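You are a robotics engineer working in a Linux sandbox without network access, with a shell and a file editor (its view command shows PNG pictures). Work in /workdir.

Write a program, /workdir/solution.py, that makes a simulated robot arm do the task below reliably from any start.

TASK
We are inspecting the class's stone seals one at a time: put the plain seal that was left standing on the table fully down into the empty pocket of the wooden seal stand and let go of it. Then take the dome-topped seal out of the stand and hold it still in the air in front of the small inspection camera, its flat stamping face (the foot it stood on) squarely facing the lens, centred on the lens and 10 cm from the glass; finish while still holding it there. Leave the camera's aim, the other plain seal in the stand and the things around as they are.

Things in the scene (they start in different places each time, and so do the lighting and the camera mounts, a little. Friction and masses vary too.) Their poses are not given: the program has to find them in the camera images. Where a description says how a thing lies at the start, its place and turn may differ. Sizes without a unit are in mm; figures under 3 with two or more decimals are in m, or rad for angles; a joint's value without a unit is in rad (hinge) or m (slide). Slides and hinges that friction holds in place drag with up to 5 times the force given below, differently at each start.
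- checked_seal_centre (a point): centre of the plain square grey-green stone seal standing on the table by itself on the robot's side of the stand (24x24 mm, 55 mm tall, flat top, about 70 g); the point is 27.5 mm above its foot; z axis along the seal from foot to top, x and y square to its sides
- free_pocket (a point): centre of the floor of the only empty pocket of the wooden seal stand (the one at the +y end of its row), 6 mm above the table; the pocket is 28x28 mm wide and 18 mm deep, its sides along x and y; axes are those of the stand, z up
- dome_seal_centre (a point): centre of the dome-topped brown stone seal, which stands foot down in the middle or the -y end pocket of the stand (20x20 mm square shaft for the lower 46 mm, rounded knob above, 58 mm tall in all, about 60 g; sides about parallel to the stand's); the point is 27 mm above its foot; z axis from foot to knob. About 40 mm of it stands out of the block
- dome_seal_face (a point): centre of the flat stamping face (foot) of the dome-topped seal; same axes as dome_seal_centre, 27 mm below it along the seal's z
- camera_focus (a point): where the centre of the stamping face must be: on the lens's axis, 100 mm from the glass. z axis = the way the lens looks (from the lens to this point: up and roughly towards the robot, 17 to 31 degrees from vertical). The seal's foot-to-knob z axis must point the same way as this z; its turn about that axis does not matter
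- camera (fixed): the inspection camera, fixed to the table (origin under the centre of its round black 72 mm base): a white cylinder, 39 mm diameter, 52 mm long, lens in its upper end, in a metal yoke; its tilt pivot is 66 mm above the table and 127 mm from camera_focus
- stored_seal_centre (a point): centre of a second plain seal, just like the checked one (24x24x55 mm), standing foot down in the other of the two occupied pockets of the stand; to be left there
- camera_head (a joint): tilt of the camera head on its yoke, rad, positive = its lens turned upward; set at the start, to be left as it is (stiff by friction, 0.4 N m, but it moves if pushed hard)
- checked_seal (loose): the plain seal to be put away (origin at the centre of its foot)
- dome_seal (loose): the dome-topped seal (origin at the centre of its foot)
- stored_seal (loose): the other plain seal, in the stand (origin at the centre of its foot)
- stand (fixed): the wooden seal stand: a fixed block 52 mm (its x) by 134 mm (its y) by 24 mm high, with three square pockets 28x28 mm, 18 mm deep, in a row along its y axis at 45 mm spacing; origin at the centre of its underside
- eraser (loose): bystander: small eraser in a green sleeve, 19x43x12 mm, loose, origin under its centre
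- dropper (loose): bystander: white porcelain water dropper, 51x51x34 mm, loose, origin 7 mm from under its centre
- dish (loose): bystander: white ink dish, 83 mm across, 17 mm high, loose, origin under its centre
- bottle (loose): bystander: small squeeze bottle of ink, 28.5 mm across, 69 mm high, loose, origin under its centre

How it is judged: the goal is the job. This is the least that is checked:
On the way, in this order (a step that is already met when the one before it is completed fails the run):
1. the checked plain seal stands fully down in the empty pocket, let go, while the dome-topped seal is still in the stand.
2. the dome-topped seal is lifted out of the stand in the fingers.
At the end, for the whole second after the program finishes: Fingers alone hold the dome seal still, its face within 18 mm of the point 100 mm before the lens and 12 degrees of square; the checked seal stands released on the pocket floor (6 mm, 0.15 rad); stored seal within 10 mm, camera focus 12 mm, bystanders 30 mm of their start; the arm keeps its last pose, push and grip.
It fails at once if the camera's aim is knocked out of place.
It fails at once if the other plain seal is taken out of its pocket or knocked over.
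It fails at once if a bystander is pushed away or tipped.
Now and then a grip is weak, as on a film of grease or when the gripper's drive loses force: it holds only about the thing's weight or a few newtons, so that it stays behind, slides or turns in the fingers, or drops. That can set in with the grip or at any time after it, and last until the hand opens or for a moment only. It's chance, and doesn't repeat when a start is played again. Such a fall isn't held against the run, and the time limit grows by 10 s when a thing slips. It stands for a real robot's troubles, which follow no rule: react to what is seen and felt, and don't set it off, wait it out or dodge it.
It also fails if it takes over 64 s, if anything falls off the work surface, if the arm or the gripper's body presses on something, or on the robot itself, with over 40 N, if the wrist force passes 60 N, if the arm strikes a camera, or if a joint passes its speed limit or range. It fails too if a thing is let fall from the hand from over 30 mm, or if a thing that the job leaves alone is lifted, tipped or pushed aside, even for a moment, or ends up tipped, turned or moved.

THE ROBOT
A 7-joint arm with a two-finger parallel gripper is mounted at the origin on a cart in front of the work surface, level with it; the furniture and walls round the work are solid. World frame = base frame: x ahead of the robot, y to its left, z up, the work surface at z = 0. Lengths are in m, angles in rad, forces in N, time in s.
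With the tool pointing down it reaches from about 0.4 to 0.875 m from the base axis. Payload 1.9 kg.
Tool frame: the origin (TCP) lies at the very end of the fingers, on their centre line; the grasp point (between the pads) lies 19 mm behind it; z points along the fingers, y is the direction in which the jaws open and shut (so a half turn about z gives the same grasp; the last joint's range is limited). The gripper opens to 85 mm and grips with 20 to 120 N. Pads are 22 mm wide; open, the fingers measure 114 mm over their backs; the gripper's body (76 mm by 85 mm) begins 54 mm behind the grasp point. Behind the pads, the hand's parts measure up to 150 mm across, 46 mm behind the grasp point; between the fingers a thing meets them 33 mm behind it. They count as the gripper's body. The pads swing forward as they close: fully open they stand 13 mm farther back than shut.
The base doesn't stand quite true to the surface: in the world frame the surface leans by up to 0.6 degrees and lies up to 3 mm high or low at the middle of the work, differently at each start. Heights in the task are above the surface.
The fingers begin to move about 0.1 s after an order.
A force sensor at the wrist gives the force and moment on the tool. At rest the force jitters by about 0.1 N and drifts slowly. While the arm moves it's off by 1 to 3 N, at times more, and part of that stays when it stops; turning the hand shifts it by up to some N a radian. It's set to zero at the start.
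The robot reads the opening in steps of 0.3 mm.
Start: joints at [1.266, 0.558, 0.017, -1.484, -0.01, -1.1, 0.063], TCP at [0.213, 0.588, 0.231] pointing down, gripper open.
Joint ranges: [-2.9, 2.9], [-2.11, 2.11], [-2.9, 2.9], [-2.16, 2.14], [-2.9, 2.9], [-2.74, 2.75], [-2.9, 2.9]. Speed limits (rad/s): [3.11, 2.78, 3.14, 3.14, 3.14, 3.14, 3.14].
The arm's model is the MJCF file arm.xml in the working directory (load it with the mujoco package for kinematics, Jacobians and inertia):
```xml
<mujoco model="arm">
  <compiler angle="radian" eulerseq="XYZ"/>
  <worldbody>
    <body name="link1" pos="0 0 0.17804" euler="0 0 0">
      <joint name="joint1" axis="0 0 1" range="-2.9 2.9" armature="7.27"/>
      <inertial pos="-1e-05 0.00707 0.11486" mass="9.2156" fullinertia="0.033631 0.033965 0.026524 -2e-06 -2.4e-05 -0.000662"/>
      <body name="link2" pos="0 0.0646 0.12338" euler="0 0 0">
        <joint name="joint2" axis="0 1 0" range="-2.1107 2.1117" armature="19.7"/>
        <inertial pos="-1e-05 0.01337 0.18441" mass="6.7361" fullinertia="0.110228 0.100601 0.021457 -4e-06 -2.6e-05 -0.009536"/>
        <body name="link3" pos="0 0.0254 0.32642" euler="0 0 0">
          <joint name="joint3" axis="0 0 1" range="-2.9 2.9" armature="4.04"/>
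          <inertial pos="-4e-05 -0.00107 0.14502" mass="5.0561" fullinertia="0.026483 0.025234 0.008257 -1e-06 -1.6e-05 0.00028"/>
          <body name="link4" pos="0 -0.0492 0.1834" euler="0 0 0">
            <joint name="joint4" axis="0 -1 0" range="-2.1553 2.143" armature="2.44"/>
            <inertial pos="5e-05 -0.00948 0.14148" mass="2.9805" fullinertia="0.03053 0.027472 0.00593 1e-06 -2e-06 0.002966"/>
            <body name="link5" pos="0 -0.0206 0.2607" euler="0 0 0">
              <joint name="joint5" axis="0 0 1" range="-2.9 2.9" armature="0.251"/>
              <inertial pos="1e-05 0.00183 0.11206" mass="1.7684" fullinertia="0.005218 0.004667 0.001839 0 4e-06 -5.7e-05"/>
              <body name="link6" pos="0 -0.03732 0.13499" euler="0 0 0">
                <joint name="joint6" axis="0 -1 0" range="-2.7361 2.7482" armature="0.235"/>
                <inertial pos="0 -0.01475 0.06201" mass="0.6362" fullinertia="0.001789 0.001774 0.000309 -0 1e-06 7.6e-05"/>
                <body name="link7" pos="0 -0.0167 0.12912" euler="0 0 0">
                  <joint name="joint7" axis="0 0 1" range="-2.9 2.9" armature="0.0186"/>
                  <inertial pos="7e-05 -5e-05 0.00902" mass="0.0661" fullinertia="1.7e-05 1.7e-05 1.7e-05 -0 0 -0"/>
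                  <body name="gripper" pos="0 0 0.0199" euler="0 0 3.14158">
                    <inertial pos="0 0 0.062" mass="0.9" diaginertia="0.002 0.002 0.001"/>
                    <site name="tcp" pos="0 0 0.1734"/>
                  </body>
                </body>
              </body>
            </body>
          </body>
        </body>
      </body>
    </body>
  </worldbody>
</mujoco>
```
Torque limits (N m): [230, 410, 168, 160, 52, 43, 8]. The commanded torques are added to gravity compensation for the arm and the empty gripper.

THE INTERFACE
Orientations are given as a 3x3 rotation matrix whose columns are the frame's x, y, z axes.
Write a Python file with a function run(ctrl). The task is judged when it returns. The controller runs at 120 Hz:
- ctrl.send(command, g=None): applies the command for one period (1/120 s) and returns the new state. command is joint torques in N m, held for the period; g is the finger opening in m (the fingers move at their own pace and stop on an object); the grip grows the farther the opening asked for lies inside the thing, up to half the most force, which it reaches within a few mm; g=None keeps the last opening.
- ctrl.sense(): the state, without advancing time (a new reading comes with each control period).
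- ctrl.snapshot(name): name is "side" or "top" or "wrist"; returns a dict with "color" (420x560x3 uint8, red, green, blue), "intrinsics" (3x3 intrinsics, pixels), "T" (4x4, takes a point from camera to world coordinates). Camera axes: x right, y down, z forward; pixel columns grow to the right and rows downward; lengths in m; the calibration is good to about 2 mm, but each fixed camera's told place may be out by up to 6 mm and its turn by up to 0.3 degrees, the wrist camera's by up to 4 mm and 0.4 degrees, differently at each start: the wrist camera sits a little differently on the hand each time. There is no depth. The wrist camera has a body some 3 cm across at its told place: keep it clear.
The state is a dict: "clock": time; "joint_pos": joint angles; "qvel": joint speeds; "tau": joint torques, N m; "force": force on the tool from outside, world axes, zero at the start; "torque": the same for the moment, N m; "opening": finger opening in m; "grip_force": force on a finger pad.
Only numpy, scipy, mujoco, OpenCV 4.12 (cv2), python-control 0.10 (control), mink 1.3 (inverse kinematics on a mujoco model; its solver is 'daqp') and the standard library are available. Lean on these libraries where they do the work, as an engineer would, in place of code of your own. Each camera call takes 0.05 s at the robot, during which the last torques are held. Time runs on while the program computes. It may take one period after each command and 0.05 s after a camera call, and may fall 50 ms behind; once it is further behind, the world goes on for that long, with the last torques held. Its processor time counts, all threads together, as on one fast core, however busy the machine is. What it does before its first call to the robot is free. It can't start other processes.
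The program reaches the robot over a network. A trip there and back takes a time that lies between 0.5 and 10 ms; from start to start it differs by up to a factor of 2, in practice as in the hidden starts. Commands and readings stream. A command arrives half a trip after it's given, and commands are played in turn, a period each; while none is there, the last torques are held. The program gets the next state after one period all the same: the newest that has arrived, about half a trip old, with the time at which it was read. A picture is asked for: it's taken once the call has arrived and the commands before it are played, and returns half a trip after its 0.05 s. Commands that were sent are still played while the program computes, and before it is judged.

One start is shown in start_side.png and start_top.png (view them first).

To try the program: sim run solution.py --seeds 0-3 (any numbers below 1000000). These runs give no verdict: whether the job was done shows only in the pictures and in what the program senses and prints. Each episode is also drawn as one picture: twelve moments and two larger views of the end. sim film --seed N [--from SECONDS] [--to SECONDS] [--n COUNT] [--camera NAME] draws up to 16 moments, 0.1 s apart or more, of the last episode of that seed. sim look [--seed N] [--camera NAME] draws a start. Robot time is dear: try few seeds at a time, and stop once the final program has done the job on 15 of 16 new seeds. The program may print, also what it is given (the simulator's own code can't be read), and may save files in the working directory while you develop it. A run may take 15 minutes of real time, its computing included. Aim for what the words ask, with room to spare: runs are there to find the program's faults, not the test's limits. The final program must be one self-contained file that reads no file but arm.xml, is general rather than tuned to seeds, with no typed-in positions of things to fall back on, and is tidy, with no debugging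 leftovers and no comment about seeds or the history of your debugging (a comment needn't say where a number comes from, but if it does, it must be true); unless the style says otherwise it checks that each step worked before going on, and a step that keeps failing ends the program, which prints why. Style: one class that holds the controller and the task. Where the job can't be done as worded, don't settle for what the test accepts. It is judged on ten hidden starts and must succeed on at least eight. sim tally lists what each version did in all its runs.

View /workdir/start_side.png

View /workdir/start_top.png

```bash
cd /workdir; ls -la; sim --help; nproc; python -V
```

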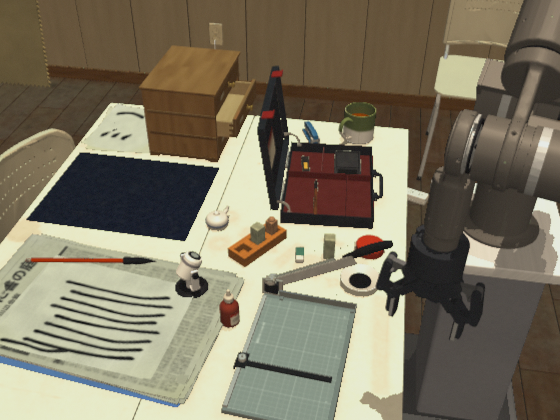

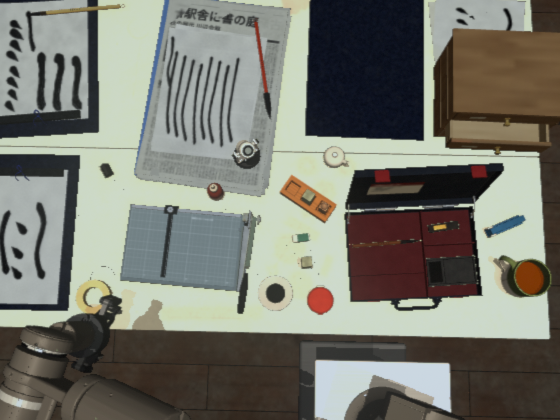

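```text
total 624
drwxr-xr-x  3 agent agent   4096 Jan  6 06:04 .
drwxr-xr-x 23 root  root    4096 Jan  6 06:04 ..
-rw-r--r--  1 agent agent   2421 Jan  1  1970 arm.xml
drwxr-xr-x  2 agent agent   4096 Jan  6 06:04 pics
-rw-r--r--  1 agent agent 340709 Jan  1  1970 start_side.png
-rw-r--r--  1 agent agent 276014 Jan  1  1970 start_top.png
usage: sim [-h] {run,look,film,tally} ...

positional arguments:
  {run,look,film,tally}

options:
  -h, --help            show this help message and exit
4
Python 3.13.15
```

```bash
cd /workdir; ls pics; sim run --help; sim look --help; sim film --help; for s in 0 1 2 3; do sim look --seed $s; done; ls pics
```

```text
usage: sim run [-h] [--seeds SEEDS] [--film] program

positional arguments:
  program

options:
  -h, --help     show this help message and exit
  --seeds SEEDS
  --film
usage: sim look [-h] [--seed SEED] [--camera CAMERA]

options:
  -h, --help       show this help message and exit
  --seed SEED
  --camera CAMERA
usage: sim film [-h] [--seed SEED] [--from START] [--to STOP] [--n N]
                [--camera CAMERA]

options:
  -h, --help       show this help message and exit
  --seed SEED
  --from START
  --to STOP
  --n N
  --camera CAMERA
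picture: /workdir/pics/look_1.png
picture: /workdir/pics/look_2.png
picture: /workdir/pics/look_3.png
picture: /workdir/pics/look_4.png
look_1.png
look_2.png
look_3.png
look_4.png
```

View /workdir/pics/look_1.png

View /workdir/pics/look_2.png

View /workdir/pics/look_3.png

View /workdir/pics/look_4.png

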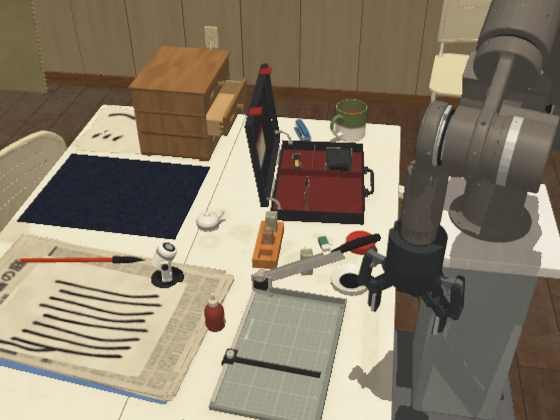

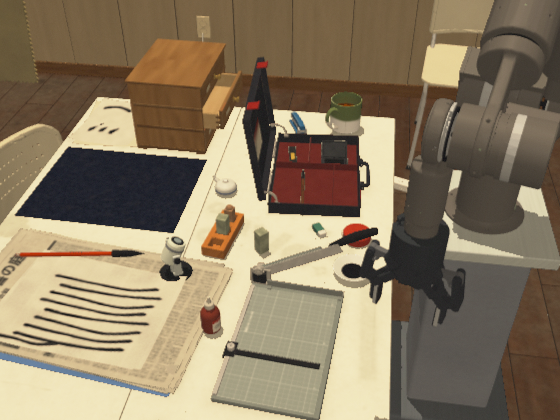

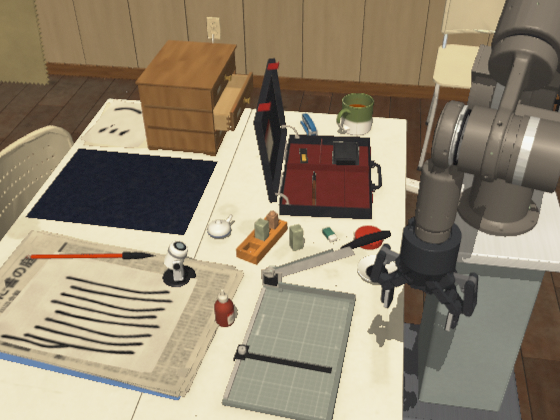

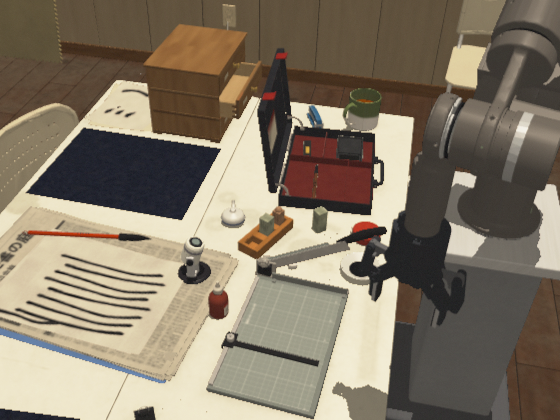

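```bash
cd /workdir; mkdir -p dev data; cat > dev/p0.py <<'E'
import numpy as np, pickle, cv2, mujoco, time
np.set_printoptions(precision=4, suppress=True)
def run(ctrl):
    m=mujoco.MjModel.from_xml_path('arm.xml'); d=mujoco.MjData(m)
    s=ctrl.sense(); print(s)
    d.qpos[:]=s['joint_pos']; mujoco.mj_forward(m,d)
    H=np.eye(4); H[:3,:3]=d.site_xmat[0].reshape(3,3); H[:3,3]=d.site_xpos[0]; print(H)
    out={}
    for n in ['side','top','wrist']:
        o=ctrl.snapshot(n); out[n]=o; print(n,o.keys(),o['intrinsics'],o['T'],ctrl.sense()['clock'])
    print(np.linalg.inv(H)@out['wrist']['T'])
    pickle.dump(out,open('data/p0.pkl','wb'))
    cv2.imwrite('data/w0.png',out['wrist']['color'][...,::-1])
E
sim run dev/p0.py --seeds 0; ls data
```

```text
seed 0: ran (1.45 s)
  peaks (forces smoothed over 0.04 s; joint_speed as a share of its limit): {'wrist_N': 0.05, 'joint_speed': 0.0}
  printed:
    {'clock': 0.0, 'joint_pos': array([ 1.2662,  0.5589,  0.0174, -1.4848, -0.0102, -1.0996,  0.0626]), 'qvel': array([-0.0017, -0.0007, -0.0014, -0.0001,  0.0008,  0.0027,  0.0003]), 'tau': array([ -0.0719, -50.7984,  -2.4794,  14.9245,  -0.7214,  -0.0137,
             0.0267]), 'force': array([0., 0., 0.]), 'torque': array([-0.0032, -0.002 , -0.0048]), 'grip_force': 0.0, 'opening': 0.08544900000000001}
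    [[ 0.3408  0.9401 -0.0006  0.2128]
     [ 0.9401 -0.3408 -0.0015  0.5873]
     [-0.0016 -0.     -1.      0.2304]
     [ 0.      0.      0.      1.    ]]
    side dict_keys(['color', 'intrinsics', 'T']) [[651.6893   0.     272.6851]
     [  0.     651.6893 207.8615]
     [  0.       0.       1.    ]] [[-0.9854 -0.0946  0.1417  0.281 ]
     [-0.17    0.6013 -0.7808  1.2622]
     [-0.0113 -0.7934 -0.6086  0.9412]
     [ 0.      0.      0.      1.    ]] 0.05
    top dict_keys(['color', 'intrinsics', 'T']) [[592.0852   0.     279.6673]
     [  0.     592.0852 206.4846]
     [  0.       0.       1.    ]] [[ 0.0026 -0.9834  0.1817  0.2505]
     [-1.     -0.002   0.0036  0.2478]
     [-0.0032 -0.1817 -0.9834  1.4256]
     [ 0.      0.      0.      1.    ]] 0.1
    wrist dict_keys(['color', 'intrinsics', 'T']) [[368.6079   0.     278.8855]
     [  0.     368.6079 209.9432]
     [  0.       0.       1.    ]] [[ 0.9404 -0.3243 -0.1027  0.221 ]
     [-0.3402 -0.8973 -0.2812  0.6646]
     [-0.001   0.2993 -0.9541  0.3732]
     [ 0.      0.      0.      1.    ]] 0.15
    [[ 0.0007 -0.9546 -0.2978  0.0753]
     [ 1.      0.0009 -0.0007 -0.0187]
     [ 0.0009 -0.2978  0.9546 -0.1429]
     [ 0.      0.      0.      1.    ]]
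1 run
p0.pkl
w0.png
```

```bash
cd /workdir; cat > dev/a.py <<'E'
import pickle,numpy as np,cv2
o=pickle.load(open('data/p0.pkl','rb'))
t=o['top'];K=t['intrinsics'];T=t['T']
# ortho view
xs=np.arange(0.9,0.1,-0.001);ys=np.arange(0.7,-0.4,-0.001)
Y,X=np.meshgrid(ys,xs);P=np.stack([X,Y,0*X],-1)
c=(P-T[:3,3])@T[:3,:3];uv=c@K.T;uv=(uv[...,:2]/uv[...,2:]).astype(np.float32)
im=cv2.remap(t['color'],uv[...,0],uv[...,1],cv2.INTER_CUBIC)[...,::-1].copy()
for x in np.arange(0.1,0.9,0.1):
  cv2.putText(im,'%.1f'%x,(0,int((0.9-x)*1000)),0,0.5,(0,0,255));
  for y in np.arange(-.4,.7,.1):
    cv2.circle(im,(int((0.7-y)*1000),int((0.9-x)*1000)),2,(255,0,0),-1);cv2.putText(im,'%.1f'%y,(int((0.7-y)*1000),15),0,0.5,(0,0,255))
cv2.imwrite('data/o.png',im)
E
python dev/a.py
```

View /workdir/data/o.png

View /workdir/data/w0.png

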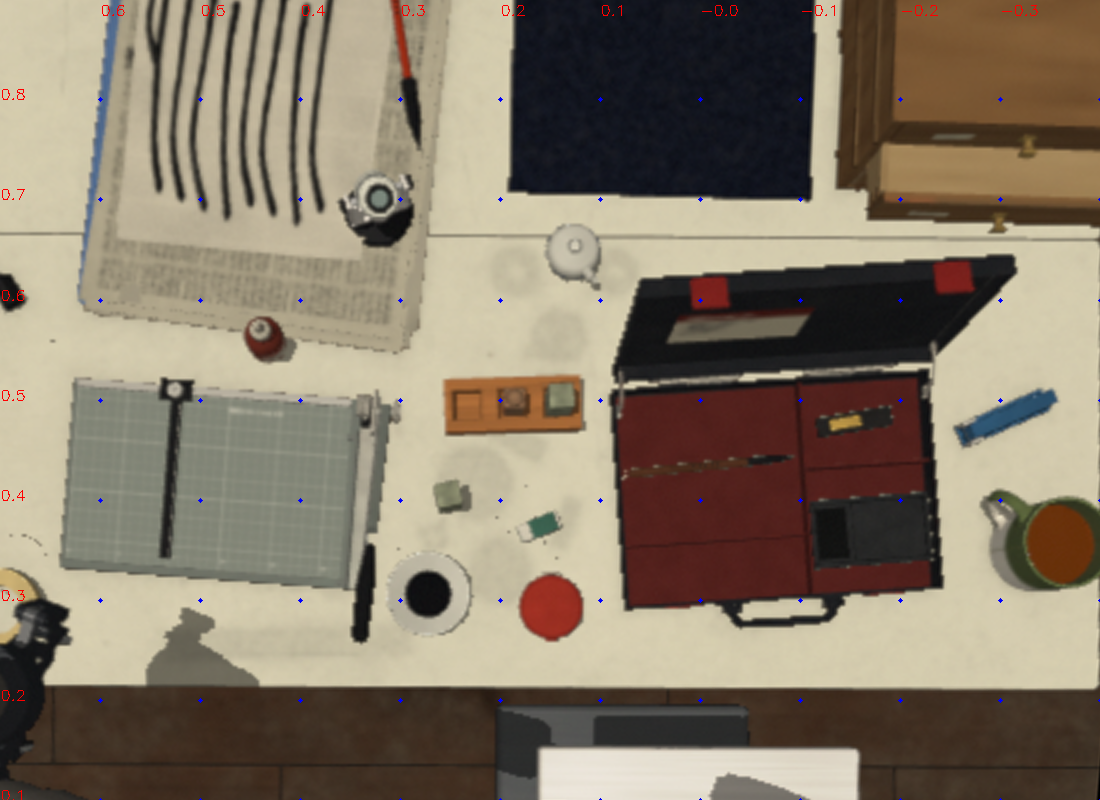

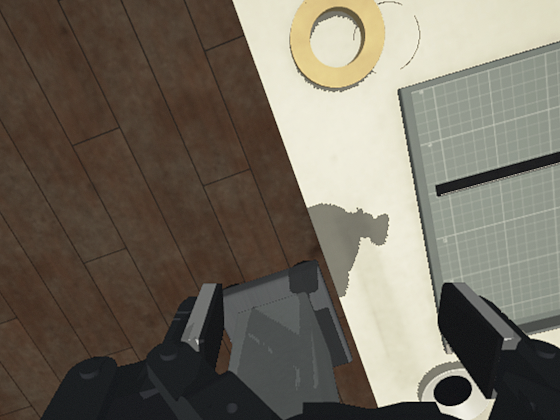

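```bash
cd /workdir; cat > dev/base.py <<'E'
import numpy as np, pickle, cv2, mujoco, time, mink
from scipy.spatial.transform import Rotation as Rot
np.set_printoptions(precision=4, suppress=True, linewidth=150)
DT=1/120
def down(yaw):
    c,s=np.cos(yaw),np.sin(yaw)
    return np.array([[c,s,0],[s,-c,0],[0,0,-1.]])
class B:
    def __init__(s,ctrl):
        s.c=ctrl; s.m=mujoco.MjModel.from_xml_path('arm.xml'); s.d=mujoco.MjData(s.m)
        s.cfg=mink.Configuration(s.m)
        s.ft=mink.FrameTask('tcp','site',1.0,0.5,lm_damping=1e-3)
        s.pt=mink.PostureTask(s.m,cost=[0,0,2e-2,0,0,0,0],gain=0.02)
        s.pt.set_target(np.zeros(7))
        s.lim=[mink.ConfigurationLimit(s.m,min_distance_from_limits=0.05)]
        s.st=ctrl.sense(); s.q=s.st['joint_pos'].copy(); s.v=np.zeros(7); s.I=np.zeros(7); s.g=0.085; s.log=[]
        s.p,s.R=s.fk(s.q); s.M=np.zeros((7,7))
    def fk(s,q):
        s.d.qpos[:]=q; mujoco.mj_kinematics(s.m,s.d); return s.d.site_xpos[0].copy(), s.d.site_xmat[0].reshape(3,3).copy()
    def tick(s,q):
        v=(q-s.q)/DT; a=(v-s.v)/DT
        e=s.q-s.st['joint_pos']; ev=s.v-s.st['qvel']
        s.d.qpos[:]=s.st['joint_pos']; s.d.qvel[:]=0; mujoco.mj_forward(s.m,s.d); g=s.d.qfrc_bias.copy()
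        s.d.qvel[:]=v; mujoco.mj_forward(s.m,s.d); cor=s.d.qfrc_bias-g
        mujoco.mj_fullM(s.m,s.d,s.M) if False else None
        w=18
        s.I+=e*DT*w**3*0.25
        r=np.zeros(7); mujoco.mj_mulM(s.m,s.d,r,a+w*w*e+1.7*w*ev+s.I)
        tau=r+cor
        s.log.append(np.r_[s.st['clock'],s.q,s.st['joint_pos'],s.st['qvel'],tau,s.st['tau']-g,s.st['force'],s.st['opening'],s.st['grip_force']])
        s.st=s.c.send(tau,s.g); s.q=q; s.v=v
    def ik(s,p,R):
        s.cfg.update(s.q); s.ft.set_target(mink.SE3.from_rotation_and_translation(mink.SO3.from_matrix(R),p))
        for _ in range(2):
            s.cfg.integrate_inplace(mink.solve_ik(s.cfg,[s.ft,s.pt],DT,'daqp',damping=1e-6,limits=s.lim),DT)
        return s.cfg.q.copy()
    def move(s,p,R,T):
        p=np.array(p,float); p0,R0=s.p,s.R; rv=Rot.from_matrix(R@R0.T).as_rotvec(); n=int(T/DT)
        for i in range(1,n+1):
            u=i/n; u=u**3*(10-15*u+6*u*u)
            s.tick(s.ik(p0+u*(p-p0),Rot.from_rotvec(u*rv).as_matrix()@R0))
        s.p,s.R=p,R
    def hold(s,T):
        for _ in range(int(T/DT)): s.tick(s.q)
    def snap(s,n):
        q0=s.st['joint_pos']; o=s.c.snapshot(n); s.st=s.c.sense(); o['q0']=q0; o['q']=s.st['joint_pos']; o['name']=n; return o
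E
cat > dev/p1.py <<'E'
import sys; sys.path.insert(0,'dev')
from base import *
import glob
def run(ctrl):
    b=B(ctrl); V=[b.snap('top'),b.snap('side'),b.snap('wrist')]
    h=np.pi/2
    for p,R,T in [([0.42,0.24,0.27],down(h),2.0),([0.43,0.22,0.17],down(h),1),([0.45,0.22,0.2],down(0),1.5),([0.62,0.33,0.2],down(0),1.3),([0.62,0.33,0.2],down(h),1.3),([0.6,0.30,0.22],down(np.pi)@Rot.from_euler('y',-0.2).as_matrix(),1.5)]:
        b.move(p,R,T); b.hold(0.4); pp,RR=b.fk(b.st['joint_pos']); print(b.st['clock'],(pp-p)*1e3,b.q,b.q-b.st['joint_pos']); V.append(b.snap('wrist'))
    b.g=0.024; b.hold(1.0); V.append(b.snap('wrist'))
    n=len(glob.glob('data/s*.pkl'))
    pickle.dump((V,np.array(b.log)),open(f'data/s{n}.pkl','wb'))
    ims=[v['color'][...,::-1] for v in V[3:9]]
    cv2.imwrite(f'data/s{n}.png',np.vstack([np.hstack(ims[:3]),np.hstack(ims[3:])]))
E
sim run dev/p1.py --seeds 0; python -c "import matplotlib"
```

```text
seed 0: ran (13.91 s, 0.1 s of it while the program computed)
  peaks (forces smoothed over 0.04 s; joint_speed as a share of its limit): {'wrist_N': 1.0, 'joint_speed': 0.73}
  printed:
    2.55 [-2.4378 -0.694  -1.8626] [ 0.5891  0.2794 -0.     -1.8186  0.     -1.0437 -0.9817] [ 0.001   0.0002 -0.      0.0051 -0.0044 -0.0012  0.0132]
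    4.0 [-0.4315  0.7714 -0.7792] [ 0.543   0.4034 -0.     -1.946   0.     -0.7922 -1.0278] [ 0.0003 -0.0003 -0.0001  0.0016 -0.0044 -0.0037  0.0052]
    5.9583 [-0.3677  0.2321  0.0379] [ 0.5224  0.3895 -0.0001 -1.8673  0.0001 -0.8848  0.5222] [-0.0001  0.      0.0015 -0.0005 -0.0043  0.0005 -0.0329]
    7.7083 [ 1.5544 -0.7691  1.3663] [ 0.5373  0.7284  0.0001 -1.2571 -0.     -1.1561  0.5373] [-0.0002 -0.0006 -0.0004 -0.0042  0.0062  0.0037  0.0081]
    9.4583 [-0.4866 -1.985  -0.419 ] [ 0.5372  0.7284  0.0002 -1.2571 -0.0001 -1.1561 -1.0334] [-0.0003 -0.0006 -0.0003  0.0007  0.0061  0.0037  0.0437]
    11.4083 [ 0.6811 -1.0682  0.0119] [ 0.5645  0.559   0.0001 -1.5537 -0.1403 -0.8641 -2.4947] [ 0.0001  0.0002 -0.0003  0.0016  0.0061 -0.0016  0.032 ]
seed 0 drawn, picture: /workdir/pics/film_2_0.png
1 run
```

View /workdir/data/s0.png

View /workdir/pics/film_2_0.png

```bash
cd /workdir; cat > dev/pl.py <<'E'
import pickle,numpy as np,matplotlib.pyplot as plt,sys
V,L=pickle.load(open(sys.argv[1],'rb'))
f,a=plt.subplots(7,3,figsize=(18,13))
t=L[:,0]
for j in range(7):
  a[j,0].plot(t,L[:,1+j]-L[:,8+j]);a[j,1].plot(t,L[:,22+j],t,L[:,29+j]);a[j,2].plot(L[:,15+j],L[:,22+j],'.',ms=2)
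plt.tight_layout();plt.savefig('data/pl.png',dpi=80)
print(L[-125:-40:4,-2:].T)
E
python dev/pl.py data/s0.pkl
```

View /workdir/data/pl.png

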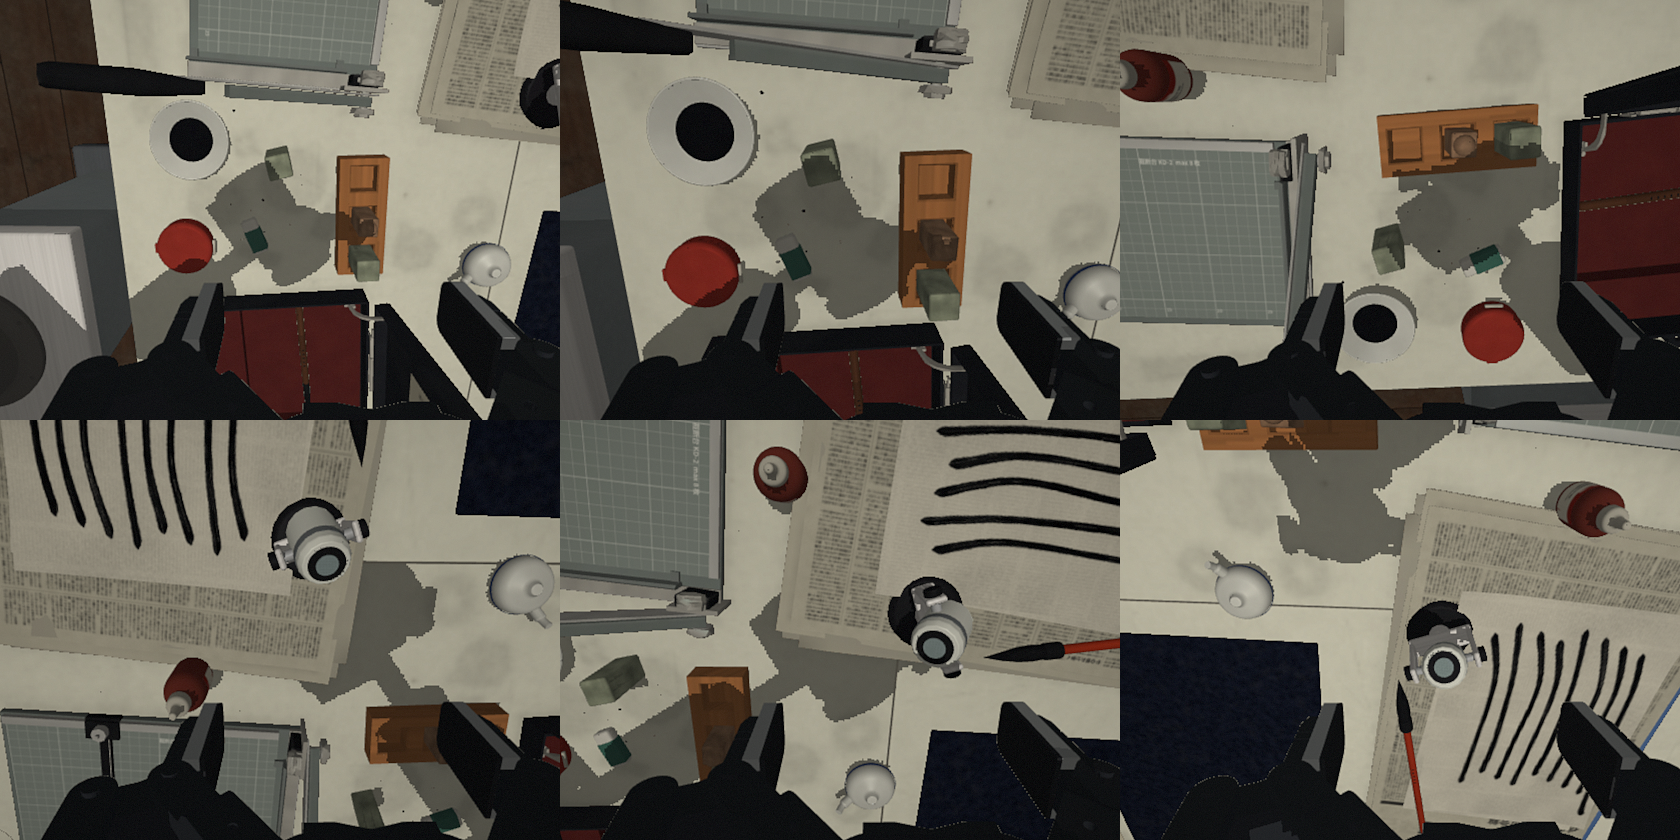

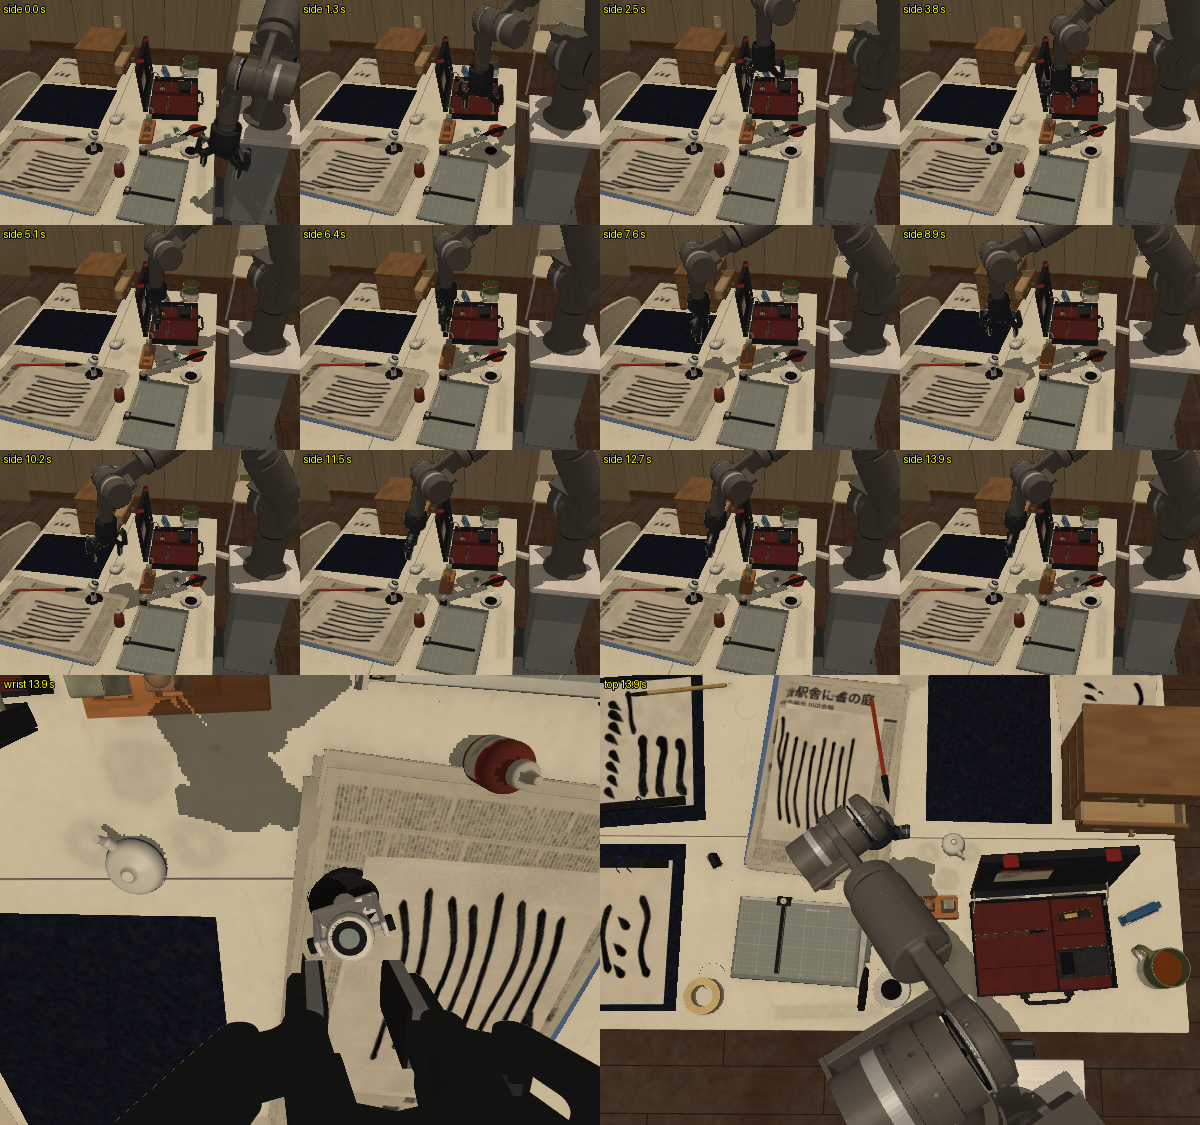

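```text
[[0.084903 0.084903 0.084903 0.084903 0.084903 0.082719 0.078351 0.073983
  0.069342 0.064701 0.059787 0.054873 0.049959 0.044772 0.039585 0.034398
  0.028938 0.024843 0.024024 0.024024 0.024024 0.024024]
 [0.       0.       0.       0.       0.       0.       0.       0.
  0.       0.       0.       0.       0.       0.       0.       0.
  0.       0.       0.       0.       0.       0.      ]]
```

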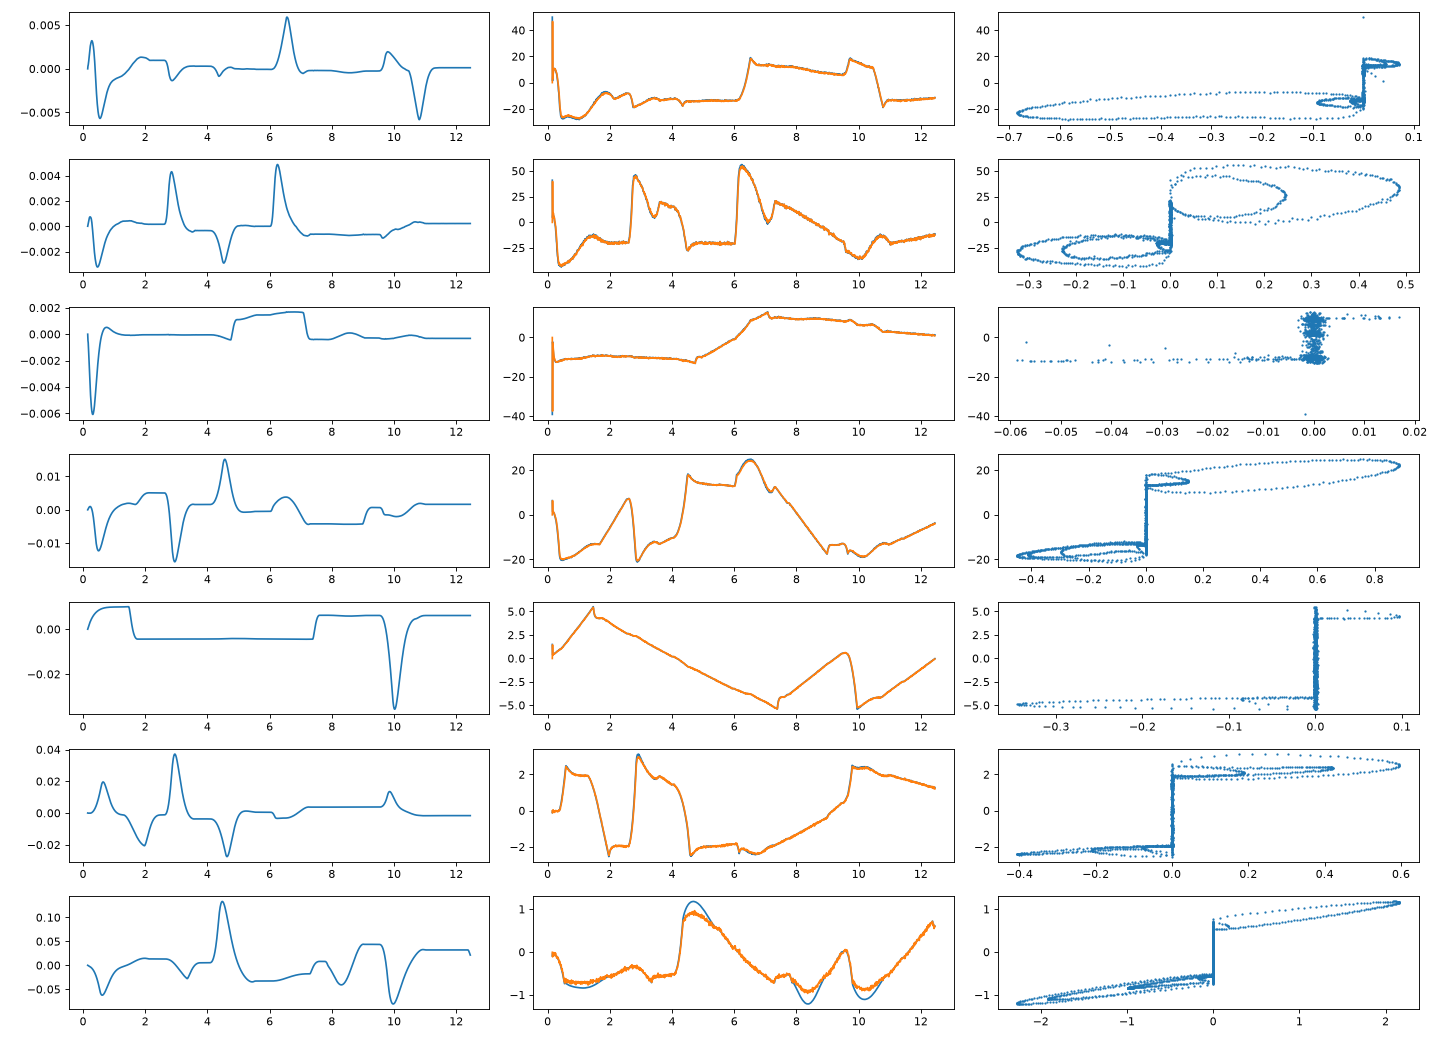

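```bash
cd /workdir; cat > dev/id.py <<'E'
import pickle,numpy as np,sys,mujoco
from scipy.signal import savgol_filter
np.set_printoptions(precision=4,suppress=True,linewidth=150)
m=mujoco.MjModel.from_xml_path('arm.xml'); d=mujoco.MjData(m)
for f in sys.argv[1:]:
  V,L=pickle.load(open(f,'rb'))
  q=L[:,8:15];v=L[:,15:22];tau=L[:,22:29];a=savgol_filter(v,9,2,deriv=1,delta=1/120,axis=0)
  r=[]
  for i in range(len(L)):
    d.qpos[:]=q[i];d.qvel[:]=0;mujoco.mj_forward(m,d);g=d.qfrc_bias.copy();d.qvel[:]=v[i];mujoco.mj_forward(m,d);x=np.zeros(7);mujoco.mj_mulM(m,d,x,a[i].copy());r.append(tau[max(i-2,0)]-x-d.qfrc_bias+g)
  r=np.array(r)
  for j in range(7):
    k=np.abs(v[:,j])>0.03; k[:10]=0
    if k.sum()<10: continue
    A=np.c_[np.sign(v[k,j]),v[k,j],np.ones(k.sum())];c=np.linalg.lstsq(A,r[k,j],rcond=None)[0];print(j,c,np.std(A@c-r[k,j]))
print(np.std(np.diff(q[-50:],axis=0),axis=0)*1e3,np.std(v[-50:],axis=0)); print(np.unique(np.round(np.diff(L[:,0]),4),return_counts=True))
print(L[:12,[0,22,29,24,31]])
M=np.array([ (lambda x:(mujoco.mj_mulM(m,d,x,e.copy()),x)[1])(np.zeros(7)) for e in np.eye(7)]);print(M)
E
python dev/id.py data/s0.pkl
python - <<'E'
import pickle,cv2,numpy as np
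V,L=pickle.load(open('data/s0.pkl','rb'))
c=[(6,320,120),(7,370,200),(8,325,230),(4,260,165),(4,375,190),(4,375,270)]
ims=[cv2.resize(V[i]['color'][y-55:y+55,x-55:x+55,::-1],None,fx=5,fy=5,interpolation=cv2.INTER_CUBIC) for i,x,y in c]
cv2.imwrite('data/z.png',np.vstack([np.hstack(ims[:3]),np.hstack(ims[3:])]))
E
```

View /workdir/data/z.png

```text
0 [13.8884 14.7517  0.0295] 0.30508589079578075
1 [21.0106 28.4941 -0.1211] 0.9878388521921296
2 [ 5.1965 13.409  -5.1965] 0.14971745694104613
3 [13.7405 10.1918 -0.0404] 0.18065596634364733
4 [4.3282 1.6927 0.0018] 0.10874344828263244
5 [1.9916 0.9311 0.0018] 0.021835033554207618
6 [0.5664 0.2785 0.0009] 0.011491750121634604
[0.0015 0.0018 0.0015 0.0019 0.0017 0.0015 0.4931] [0.0007 0.0009 0.0009 0.0009 0.0009 0.0011 0.0588]
(array([0.0083, 0.0084, 0.0583, 0.0666]), array([953, 480,   5,   1]))
[[  0.15    49.9621  -0.0003 -39.1823  -0.0507]
 [  0.1583   1.4207  46.6354  -2.2205 -37.487 ]
 [  0.1667   5.3007   2.6593  -3.9714  -2.7584]
 [  0.175    7.3219   6.0432  -5.5691  -4.4102]
 [  0.1833   9.0188   7.7787  -7.7748  -5.9921]
 [  0.1917   9.5734   9.2236  -9.1565  -8.0757]
 [  0.2     10.6451   9.826  -10.1148  -9.3593]
 [  0.2083  10.6765  10.6061 -10.701  -10.1916]
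 [  0.2167  10.7372  10.6294 -10.9776 -10.6847]
 [  0.225   10.4644  10.7198 -11.5845 -10.9597]
 [  0.2333  10.5419  10.3874 -11.7485 -11.5476]
 [  0.2417   9.9037  10.4772 -12.043  -11.7619]]
[[ 9.5787 -0.3085  1.1006  0.0152  0.1035  0.0276 -0.001 ]
 [-0.3085 23.4439  0.2451 -0.685   0.0551 -0.0153 -0.0001]
 [ 1.1006  0.2451  4.836   0.0213  0.0882  0.0379 -0.0008]
 [ 0.0152 -0.685   0.0213  3.1955 -0.0542  0.1064  0.0001]
 [ 0.1035  0.0551  0.0882 -0.0542  0.2854 -0.0084  0.0007]
 [ 0.0276 -0.0153  0.0379  0.1064 -0.0084  0.2826 -0.    ]
 [-0.001  -0.0001 -0.0008  0.0001  0.0007 -0.      0.0196]]
```

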